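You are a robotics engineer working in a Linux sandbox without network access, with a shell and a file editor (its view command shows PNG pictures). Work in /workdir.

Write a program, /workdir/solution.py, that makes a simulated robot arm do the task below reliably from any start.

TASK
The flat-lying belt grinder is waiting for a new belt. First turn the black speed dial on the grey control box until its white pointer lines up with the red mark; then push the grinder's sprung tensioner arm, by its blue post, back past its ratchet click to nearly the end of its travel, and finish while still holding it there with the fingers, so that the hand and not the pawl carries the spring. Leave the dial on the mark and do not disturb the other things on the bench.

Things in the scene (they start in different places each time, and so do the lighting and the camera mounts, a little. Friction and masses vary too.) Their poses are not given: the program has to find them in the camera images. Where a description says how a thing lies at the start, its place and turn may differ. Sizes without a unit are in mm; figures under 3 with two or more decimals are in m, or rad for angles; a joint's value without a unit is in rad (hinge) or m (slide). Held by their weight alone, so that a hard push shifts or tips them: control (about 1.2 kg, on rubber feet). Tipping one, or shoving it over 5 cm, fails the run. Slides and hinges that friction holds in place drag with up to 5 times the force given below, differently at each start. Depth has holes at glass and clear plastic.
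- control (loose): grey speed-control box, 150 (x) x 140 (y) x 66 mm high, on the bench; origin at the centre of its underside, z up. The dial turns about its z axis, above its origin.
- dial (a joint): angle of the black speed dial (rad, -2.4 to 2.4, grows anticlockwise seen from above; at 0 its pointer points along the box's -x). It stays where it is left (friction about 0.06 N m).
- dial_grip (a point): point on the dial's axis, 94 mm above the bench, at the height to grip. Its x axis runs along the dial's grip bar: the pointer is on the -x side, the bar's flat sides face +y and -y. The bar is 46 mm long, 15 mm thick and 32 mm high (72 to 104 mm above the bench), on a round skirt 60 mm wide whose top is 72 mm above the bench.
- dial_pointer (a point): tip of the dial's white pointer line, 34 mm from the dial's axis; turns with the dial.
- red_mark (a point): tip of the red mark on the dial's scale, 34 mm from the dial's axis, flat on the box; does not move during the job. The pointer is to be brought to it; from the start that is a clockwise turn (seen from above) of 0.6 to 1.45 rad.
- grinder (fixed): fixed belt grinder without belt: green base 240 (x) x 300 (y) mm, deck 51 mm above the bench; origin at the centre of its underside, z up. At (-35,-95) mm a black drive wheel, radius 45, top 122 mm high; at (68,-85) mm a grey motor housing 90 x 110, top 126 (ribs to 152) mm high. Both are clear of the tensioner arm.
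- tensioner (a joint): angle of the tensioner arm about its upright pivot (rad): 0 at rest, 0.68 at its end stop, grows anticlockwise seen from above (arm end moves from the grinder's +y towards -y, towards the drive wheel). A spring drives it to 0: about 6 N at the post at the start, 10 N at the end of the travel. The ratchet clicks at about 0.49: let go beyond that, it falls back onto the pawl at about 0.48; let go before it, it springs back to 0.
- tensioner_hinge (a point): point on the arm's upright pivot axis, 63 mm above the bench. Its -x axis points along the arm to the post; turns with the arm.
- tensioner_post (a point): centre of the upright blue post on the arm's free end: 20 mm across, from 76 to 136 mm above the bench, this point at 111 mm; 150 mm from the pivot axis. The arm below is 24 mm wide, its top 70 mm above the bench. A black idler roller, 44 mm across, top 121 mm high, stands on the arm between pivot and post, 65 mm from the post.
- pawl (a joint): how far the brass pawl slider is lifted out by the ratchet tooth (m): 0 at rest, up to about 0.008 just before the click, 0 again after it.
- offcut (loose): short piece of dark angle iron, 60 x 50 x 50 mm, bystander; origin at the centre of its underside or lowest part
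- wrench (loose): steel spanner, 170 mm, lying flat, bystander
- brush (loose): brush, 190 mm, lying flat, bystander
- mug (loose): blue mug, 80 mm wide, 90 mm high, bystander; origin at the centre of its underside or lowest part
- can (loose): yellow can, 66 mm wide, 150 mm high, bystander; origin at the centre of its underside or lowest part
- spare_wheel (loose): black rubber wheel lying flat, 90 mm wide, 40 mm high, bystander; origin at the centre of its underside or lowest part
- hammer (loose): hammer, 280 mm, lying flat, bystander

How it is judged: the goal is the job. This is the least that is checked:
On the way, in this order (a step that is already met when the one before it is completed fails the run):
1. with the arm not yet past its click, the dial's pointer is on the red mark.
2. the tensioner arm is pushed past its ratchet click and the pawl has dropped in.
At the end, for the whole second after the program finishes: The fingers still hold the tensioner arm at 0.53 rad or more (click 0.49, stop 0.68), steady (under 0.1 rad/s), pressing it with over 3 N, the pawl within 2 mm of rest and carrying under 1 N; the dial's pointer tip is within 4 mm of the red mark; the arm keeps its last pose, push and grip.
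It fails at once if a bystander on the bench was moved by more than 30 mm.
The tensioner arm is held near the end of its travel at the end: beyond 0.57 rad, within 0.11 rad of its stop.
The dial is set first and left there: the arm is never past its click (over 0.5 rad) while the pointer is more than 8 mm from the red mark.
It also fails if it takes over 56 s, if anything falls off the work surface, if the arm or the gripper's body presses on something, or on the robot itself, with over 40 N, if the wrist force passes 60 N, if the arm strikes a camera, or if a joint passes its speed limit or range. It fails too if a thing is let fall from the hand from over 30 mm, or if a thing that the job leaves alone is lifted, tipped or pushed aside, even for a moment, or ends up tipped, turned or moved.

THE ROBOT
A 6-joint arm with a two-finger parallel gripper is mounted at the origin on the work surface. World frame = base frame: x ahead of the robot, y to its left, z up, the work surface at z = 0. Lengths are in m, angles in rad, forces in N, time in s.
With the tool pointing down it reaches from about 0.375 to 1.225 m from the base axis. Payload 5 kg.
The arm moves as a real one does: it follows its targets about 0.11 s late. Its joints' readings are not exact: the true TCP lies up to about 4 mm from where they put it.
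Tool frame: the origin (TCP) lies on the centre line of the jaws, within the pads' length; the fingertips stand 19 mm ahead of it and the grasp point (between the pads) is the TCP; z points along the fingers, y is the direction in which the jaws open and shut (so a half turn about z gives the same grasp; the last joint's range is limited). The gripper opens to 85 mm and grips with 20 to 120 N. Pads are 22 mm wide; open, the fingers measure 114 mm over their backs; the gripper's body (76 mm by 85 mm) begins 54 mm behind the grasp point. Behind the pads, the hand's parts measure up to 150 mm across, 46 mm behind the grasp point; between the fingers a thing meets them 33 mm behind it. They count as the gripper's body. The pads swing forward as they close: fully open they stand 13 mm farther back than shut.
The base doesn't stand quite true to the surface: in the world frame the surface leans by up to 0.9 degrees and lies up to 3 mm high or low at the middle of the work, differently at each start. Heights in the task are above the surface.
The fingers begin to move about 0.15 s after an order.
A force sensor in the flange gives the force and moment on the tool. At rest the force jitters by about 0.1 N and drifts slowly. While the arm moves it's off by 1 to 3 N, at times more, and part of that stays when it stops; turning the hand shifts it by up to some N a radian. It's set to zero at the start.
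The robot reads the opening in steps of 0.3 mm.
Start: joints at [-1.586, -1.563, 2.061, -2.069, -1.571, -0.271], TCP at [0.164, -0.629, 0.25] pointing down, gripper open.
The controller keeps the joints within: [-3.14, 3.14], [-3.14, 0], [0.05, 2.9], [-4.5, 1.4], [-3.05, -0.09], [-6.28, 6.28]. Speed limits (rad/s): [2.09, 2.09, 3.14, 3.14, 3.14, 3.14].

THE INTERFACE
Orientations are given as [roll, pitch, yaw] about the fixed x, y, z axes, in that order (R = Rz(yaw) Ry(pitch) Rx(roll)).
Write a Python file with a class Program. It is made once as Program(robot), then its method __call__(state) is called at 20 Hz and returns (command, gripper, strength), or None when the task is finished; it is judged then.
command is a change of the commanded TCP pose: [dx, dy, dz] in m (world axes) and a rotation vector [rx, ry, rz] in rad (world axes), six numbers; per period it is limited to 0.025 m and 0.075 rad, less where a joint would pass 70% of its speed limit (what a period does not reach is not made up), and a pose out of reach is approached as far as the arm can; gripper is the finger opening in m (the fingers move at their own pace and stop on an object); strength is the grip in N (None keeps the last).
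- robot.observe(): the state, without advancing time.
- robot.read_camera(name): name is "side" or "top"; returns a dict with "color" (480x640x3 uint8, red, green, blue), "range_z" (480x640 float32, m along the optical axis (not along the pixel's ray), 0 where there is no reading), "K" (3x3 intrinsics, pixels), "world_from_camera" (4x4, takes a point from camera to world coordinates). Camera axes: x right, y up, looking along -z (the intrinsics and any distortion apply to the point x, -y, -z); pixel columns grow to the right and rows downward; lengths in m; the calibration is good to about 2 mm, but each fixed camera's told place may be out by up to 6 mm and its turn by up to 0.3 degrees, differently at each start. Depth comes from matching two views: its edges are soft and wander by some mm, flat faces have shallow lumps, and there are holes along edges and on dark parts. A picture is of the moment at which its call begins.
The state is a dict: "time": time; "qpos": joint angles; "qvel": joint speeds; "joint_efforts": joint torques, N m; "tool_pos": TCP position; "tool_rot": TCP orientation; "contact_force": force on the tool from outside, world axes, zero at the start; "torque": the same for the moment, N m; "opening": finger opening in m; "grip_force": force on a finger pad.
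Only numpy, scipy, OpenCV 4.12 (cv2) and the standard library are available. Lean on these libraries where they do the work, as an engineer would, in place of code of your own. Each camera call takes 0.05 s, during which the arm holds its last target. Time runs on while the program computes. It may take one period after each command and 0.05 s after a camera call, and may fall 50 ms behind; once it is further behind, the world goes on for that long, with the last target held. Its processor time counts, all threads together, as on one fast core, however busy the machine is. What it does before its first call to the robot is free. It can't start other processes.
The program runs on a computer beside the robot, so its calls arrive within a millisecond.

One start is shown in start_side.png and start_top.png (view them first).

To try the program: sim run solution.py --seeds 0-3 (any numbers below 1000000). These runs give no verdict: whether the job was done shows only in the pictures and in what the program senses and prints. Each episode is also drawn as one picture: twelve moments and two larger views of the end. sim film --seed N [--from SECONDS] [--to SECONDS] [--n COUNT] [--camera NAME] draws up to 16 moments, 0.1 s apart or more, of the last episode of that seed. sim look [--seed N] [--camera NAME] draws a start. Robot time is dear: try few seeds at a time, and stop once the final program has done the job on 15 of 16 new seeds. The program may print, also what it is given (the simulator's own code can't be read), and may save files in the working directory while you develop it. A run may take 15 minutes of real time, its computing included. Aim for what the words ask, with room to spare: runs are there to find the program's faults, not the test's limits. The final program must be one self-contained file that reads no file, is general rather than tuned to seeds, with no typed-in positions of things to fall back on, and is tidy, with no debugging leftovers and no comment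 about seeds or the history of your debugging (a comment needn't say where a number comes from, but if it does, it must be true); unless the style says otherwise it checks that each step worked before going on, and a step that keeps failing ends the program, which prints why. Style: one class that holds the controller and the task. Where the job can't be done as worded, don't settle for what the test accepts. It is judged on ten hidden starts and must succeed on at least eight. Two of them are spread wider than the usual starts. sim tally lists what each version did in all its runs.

View /workdir/start_side.png

View /workdir/start_top.png

```bash
cd /workdir; ls -la; sim --help; sim run --help; sim look --help; sim film --help; nproc; python3 -c "import matplotlib; print(1)"
```

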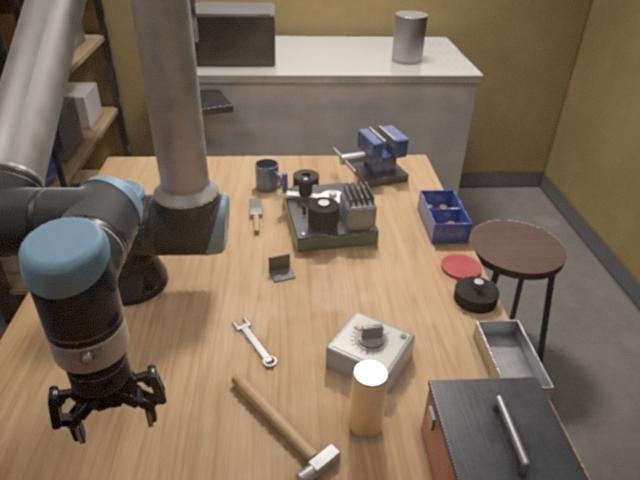

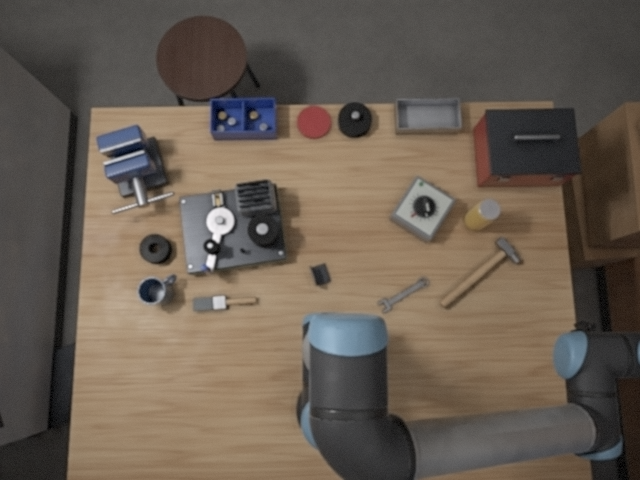

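```text
total 780
drwxr-xr-x  3 agent agent   4096 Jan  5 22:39 .
drwxr-xr-x 23 root  root    4096 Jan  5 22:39 ..
drwxr-xr-x  2 agent agent   4096 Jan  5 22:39 pics
-rw-r--r--  1 agent agent 399299 Jan  1  1970 start_side.png
-rw-r--r--  1 agent agent 383725 Jan  1  1970 start_top.png
usage: sim [-h] {run,look,film,tally} ...

positional arguments:
  {run,look,film,tally}

options:
  -h, --help            show this help message and exit
usage: sim run [-h] [--seeds SEEDS] [--film] program

positional arguments:
  program

options:
  -h, --help     show this help message and exit
  --seeds SEEDS
  --film
usage: sim look [-h] [--seed SEED] [--camera CAMERA]

options:
  -h, --help       show this help message and exit
  --seed SEED
  --camera CAMERA
usage: sim film [-h] [--seed SEED] [--from START] [--to STOP] [--n N]
                [--camera CAMERA]

options:
  -h, --help       show this help message and exit
  --seed SEED
  --from START
  --to STOP
  --n N
  --camera CAMERA
4
Traceback (most recent call last):
  File "<string>", line 1, in <module>
    import matplotlib; print(1)
    ^^^^^^^^^^^^^^^^^
ModuleNotFoundError: No module named 'matplotlib'
```

```bash
cd /workdir; mkdir -p data; cat > cap.py <<'E'
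import numpy as np, os, pickle, time
class Program:
    def __init__(s, robot): s.r=robot
    def __call__(s, st):
        d={n:[s.r.read_camera(n) for _ in range(4)] for n in('top','side')}
        d['st']=st
        k=int(abs(d['top'][0]['world_from_camera'][0,3])*1e7)
        pickle.dump(d,open(f'data/c{k}.pkl','wb'))
        print('KEY',k)
        return None
E
time sim run cap.py --seeds 0-7; ls data pics
```

```text
seed 0: ran (1.7 s)
  peaks (forces smoothed over 0.04 s; joint_speed as a share of its limit): {'wrist_N': 0.03, 'joint_speed': 0.0}
  printed:
    KEY 2108683
seed 1: ran (1.7 s)
  peaks (forces smoothed over 0.04 s; joint_speed as a share of its limit): {'wrist_N': 0.04, 'joint_speed': 0.0}
  printed:
    KEY 2129922
seed 2: ran (1.7 s)
  peaks (forces smoothed over 0.04 s; joint_speed as a share of its limit): {'wrist_N': 0.06, 'joint_speed': 0.0}
  printed:
    KEY 2001120
seed 3: ran (1.7 s)
  peaks (forces smoothed over 0.04 s; joint_speed as a share of its limit): {'wrist_N': 0.03, 'joint_speed': 0.0}
  printed:
    KEY 1933663
seed 4: ran (1.7 s)
  peaks (forces smoothed over 0.04 s; joint_speed as a share of its limit): {'wrist_N': 0.03, 'joint_speed': 0.0}
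  printed:
    KEY 2082620
seed 5: ran (1.7 s)
  peaks (forces smoothed over 0.04 s; joint_speed as a share of its limit): {'wrist_N': 0.04, 'joint_speed': 0.0}
  printed:
    KEY 2033465
seed 6: ran (1.7 s)
  peaks (forces smoothed over 0.04 s; joint_speed as a share of its limit): {'wrist_N': 0.06, 'joint_speed': 0.0}
  printed:
    KEY 2472507
seed 7: ran (1.7 s)
  peaks (forces smoothed over 0.04 s; joint_speed as a share of its limit): {'wrist_N': 0.03, 'joint_speed': 0.0}
  printed:
    KEY 1785379
8 run
data:
c1785379.pkl
c1933663.pkl
c2001120.pkl
c2033465.pkl
c2082620.pkl
c2108683.pkl
c2129922.pkl
c2472507.pkl

pics:

real	0m17.525s
user	0m0.033s
sys	0m0.007s
```

```bash
cd /workdir; i=0; for k in 2108683 2129922 2001120 1933663 2082620 2033465 2472507 1785379; do mv data/c$k.pkl data/s$i.pkl; i=$((i+1)); done
cat > v.py <<'E'
import pickle,numpy as np,cv2
np.set_printoptions(precision=4,suppress=True)
D=[pickle.load(open(f'data/s{i}.pkl','rb')) for i in range(8)]
for n in('top','side'):
  print(D[0][n][0].keys())
  for d in D[:3]: print(d[n][0]['K'],d[n][0]['world_from_camera'])
  a,b=D[0][n][:2]
  print((a['color'].astype(float)-b['color']).std(), np.median(abs(a['range_z']-b['range_z'])))
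  cv2.imwrite(f'pics/all_{n}.png',np.vstack([np.hstack([D[i*2+j][n][0]['color'][...,::-1] for j in range(2)]) for i in range(4)]))
print(D[0]['st'])
E
python3 v.py
```

View /workdir/pics/all_top.png

View /workdir/pics/all_side.png

```text
dict_keys(['color', 'range_z', 'K', 'world_from_camera'])
[[523.137    0.     320.7288]
 [  0.     523.137  240.6154]
 [  0.       0.       1.    ]] [[-0.0073  0.9833 -0.1818  0.2109]
 [-0.9999 -0.0085 -0.0061  0.0094]
 [-0.0075  0.1817  0.9833  1.593 ]
 [ 0.      0.      0.      1.    ]]
[[523.137    0.     320.7288]
 [  0.     523.137  240.6154]
 [  0.       0.       1.    ]] [[-0.0199  0.9842 -0.1758  0.213 ]
 [-0.9998 -0.0204 -0.001   0.0346]
 [-0.0046  0.1757  0.9844  1.6148]
 [ 0.      0.      0.      1.    ]]
[[523.137    0.     320.7288]
 [  0.     523.137  240.6154]
 [  0.       0.       1.    ]] [[ 0.0144  0.982  -0.1883  0.2001]
 [-0.9998  0.0162  0.0082  0.0334]
 [ 0.0111  0.1881  0.9821  1.6155]
 [ 0.      0.      0.      1.    ]]
2.622375736434082 0.004832864
dict_keys(['color', 'range_z', 'K', 'world_from_camera'])
[[546.1132   0.     318.2206]
 [  0.     546.1132 236.3227]
 [  0.       0.       1.    ]] [[ 0.9974  0.0346 -0.0628  0.3989]
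 [-0.0715  0.5575 -0.8271 -1.1673]
 [ 0.0064  0.8295  0.5585  0.8964]
 [ 0.      0.      0.      1.    ]]
[[546.1132   0.     318.2206]
 [  0.     546.1132 236.3227]
 [  0.       0.       1.    ]] [[ 0.9951  0.0822 -0.055   0.4097]
 [-0.0923  0.5713 -0.8156 -1.1447]
 [-0.0356  0.8166  0.576   0.9198]
 [ 0.      0.      0.      1.    ]]
[[546.1132   0.     318.2206]
 [  0.     546.1132 236.3227]
 [  0.       0.       1.    ]] [[ 0.9965  0.037  -0.075   0.3921]
 [-0.0825  0.5802 -0.8103 -1.1513]
 [ 0.0135  0.8136  0.5812  0.9267]
 [ 0.      0.      0.      1.    ]]
2.4884771261975764 0.004364431
{'time': 0.0, 'qpos': array([-1.586 , -1.5633,  2.0612, -2.0688, -1.5708, -0.271 ]), 'qvel': array([ 0.0004, -0.0002, -0.0007, -0.0004, -0.0002, -0.0003]), 'joint_efforts': array([ -0.2436, -41.5492, -41.6397,  -4.15  ,  -0.0065,   0.0022]), 'tool_pos': array([ 0.1645, -0.6289,  0.2503]), 'tool_rot': array([ 3.1416, -0.0001, -1.315 ]), 'contact_force': array([0., 0., 0.]), 'torque': array([-0.    , -0.0004,  0.0003]), 'grip_force': 0.0, 'opening': 0.085408}
```

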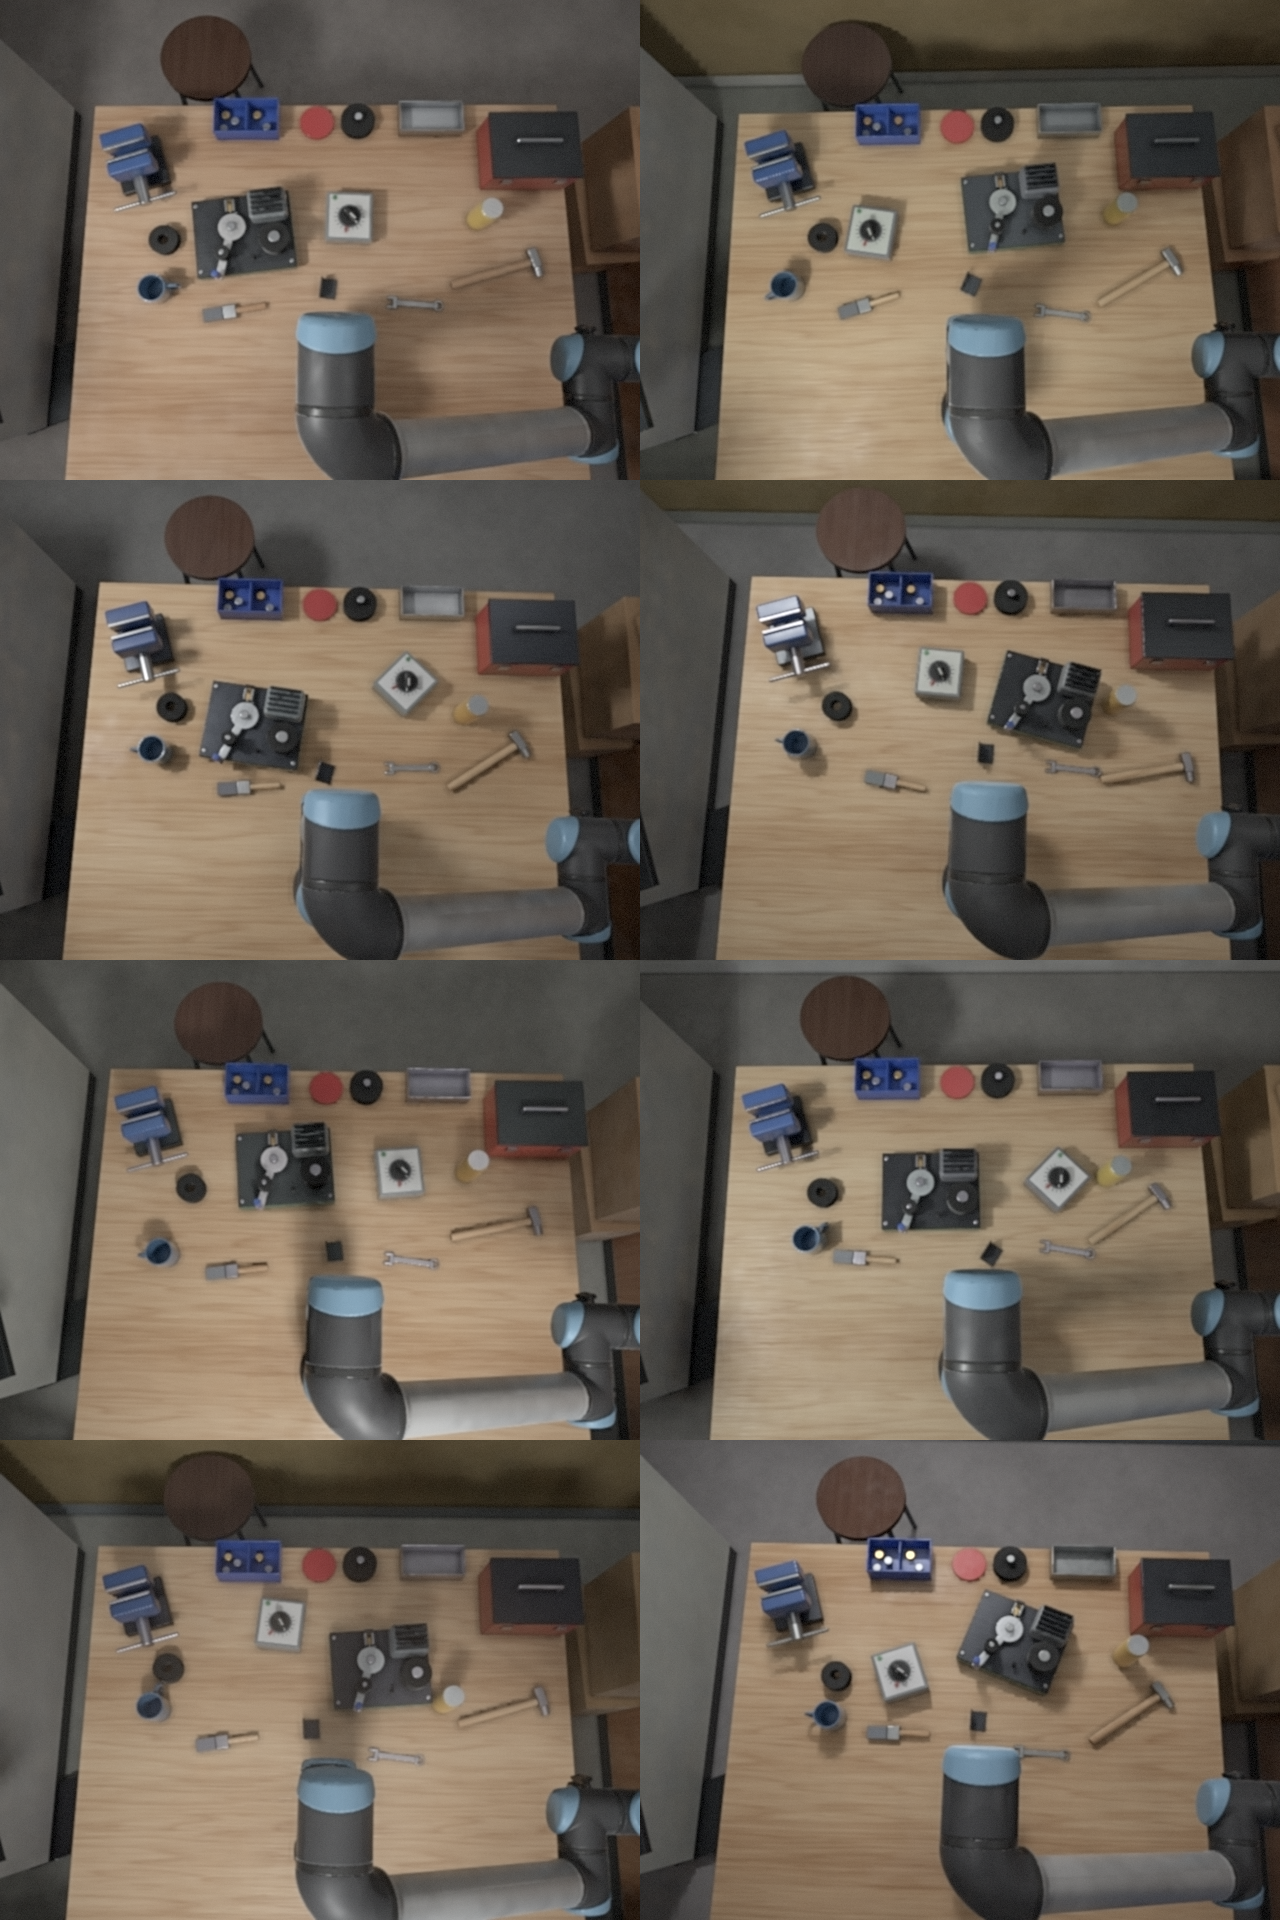

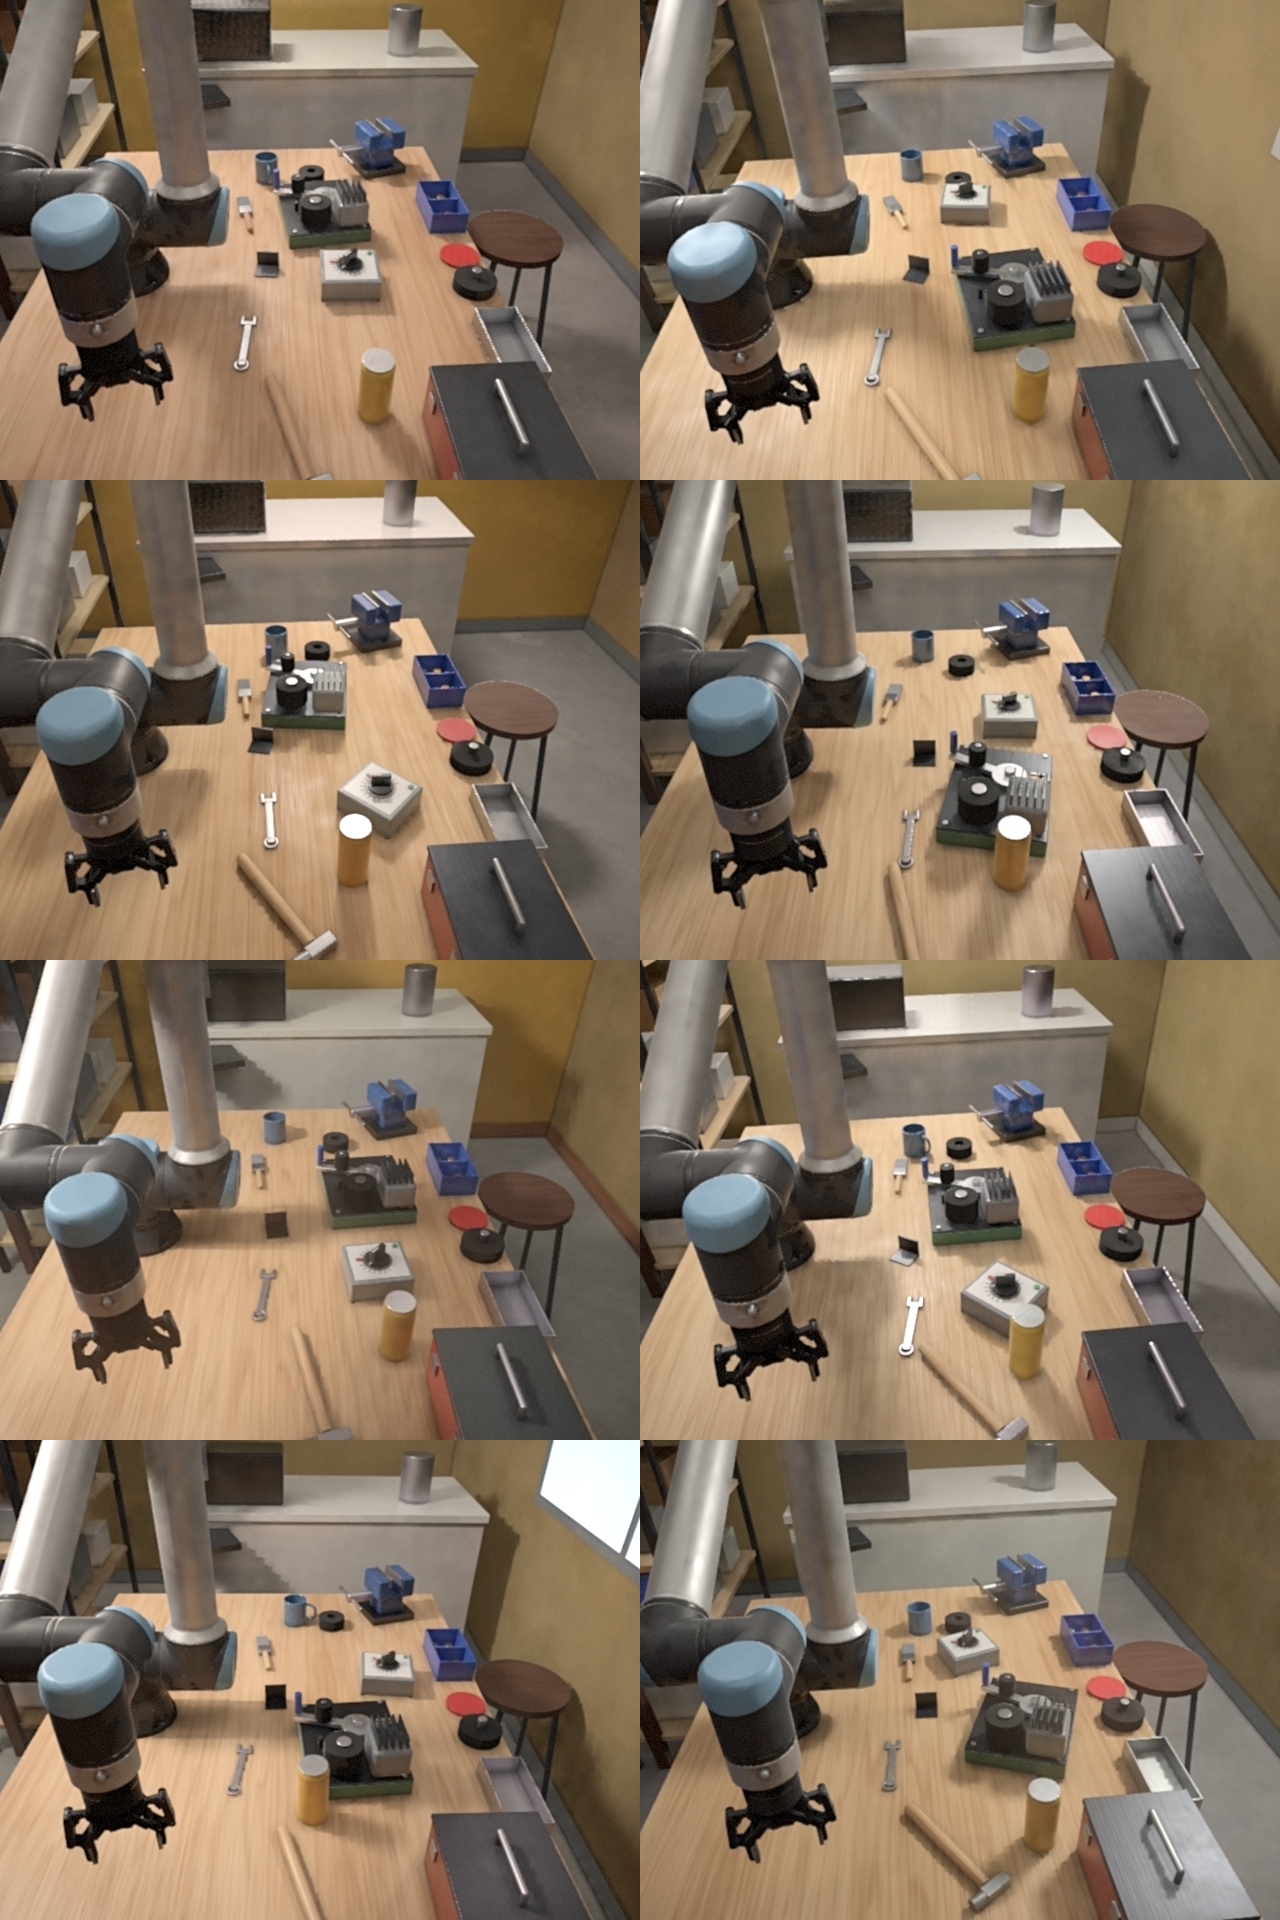

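```bash
cd /workdir; cat > v2.py <<'E'
import pickle,numpy as np,cv2
D=[pickle.load(open(f'data/s{i}.pkl','rb')) for i in range(8)]
box=[(350,216),(231,231),(406,202),(300,193),(400,210),(419,218),(280,182),(260,232)]
sb=[(350,262),(326,193),(380,305),(369,225),(378,298),(365,325),(387,223),(328,200)]
gr=[(240,232),(370,210),(255,245),(403,218),(285,207),(290,230),(380,228),(375,203)]
def crop(d,n,c,r,k):
    im=np.mean([f['color'] for f in d[n]],0)[...,::-1]
    return cv2.resize(im[c[1]-r:c[1]+r,c[0]-r:c[0]+r],None,fx=k,fy=k,interpolation=cv2.INTER_CUBIC).clip(0,255).astype('uint8')
def grid(l,w): return np.vstack([np.hstack(l[i:i+w]) for i in range(0,len(l),w)])
cv2.imwrite('pics/a.png',grid([crop(d,'top',c,28,7) for d,c in zip(D,box)]+[crop(d,'side',c,28,7) for d,c in zip(D,sb)],4))
def h(d,c,r,k):
    f=d['top'][0];Z=np.array([g['range_z'] for g in d['top']]);n=(Z>0).sum(0);z=Z.sum(0)/np.maximum(n,1)
    K=f['K'];T=f['world_from_camera'];v,u=np.mgrid[:480,:640]
    P=np.stack([(u-K[0,2])/K[0,0]*z,-(v-K[1,2])/K[1,1]*z,-z],-1)@T[:3,:3].T+T[:3,3]
    if c is None: im=cv2.applyColorMap(((P[...,2]+.02)/.04*255).clip(0,255).astype('uint8'),cv2.COLORMAP_JET);im[n==0]=0;return im
    im=cv2.applyColorMap(((P[...,2]+.01)/.17*255).clip(0,255).astype('uint8'),cv2.COLORMAP_JET);im[n==0]=0
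    return cv2.resize(im[c[1]-r:c[1]+r,c[0]-r:c[0]+r],None,fx=k,fy=k,interpolation=cv2.INTER_NEAREST)
cv2.imwrite('pics/b.png',grid([crop(d,'top',c,64,3.5) for d,c in zip(D,gr)]+[h(d,c,64,3.5) for d,c in zip(D,gr)],4))
cv2.imwrite('pics/c.png',grid([h(d,None,0,0) for d in D[:4]],2))
E
python3 v2.py
```

View /workdir/pics/a.png

View /workdir/pics/b.png

View /workdir/pics/c.png

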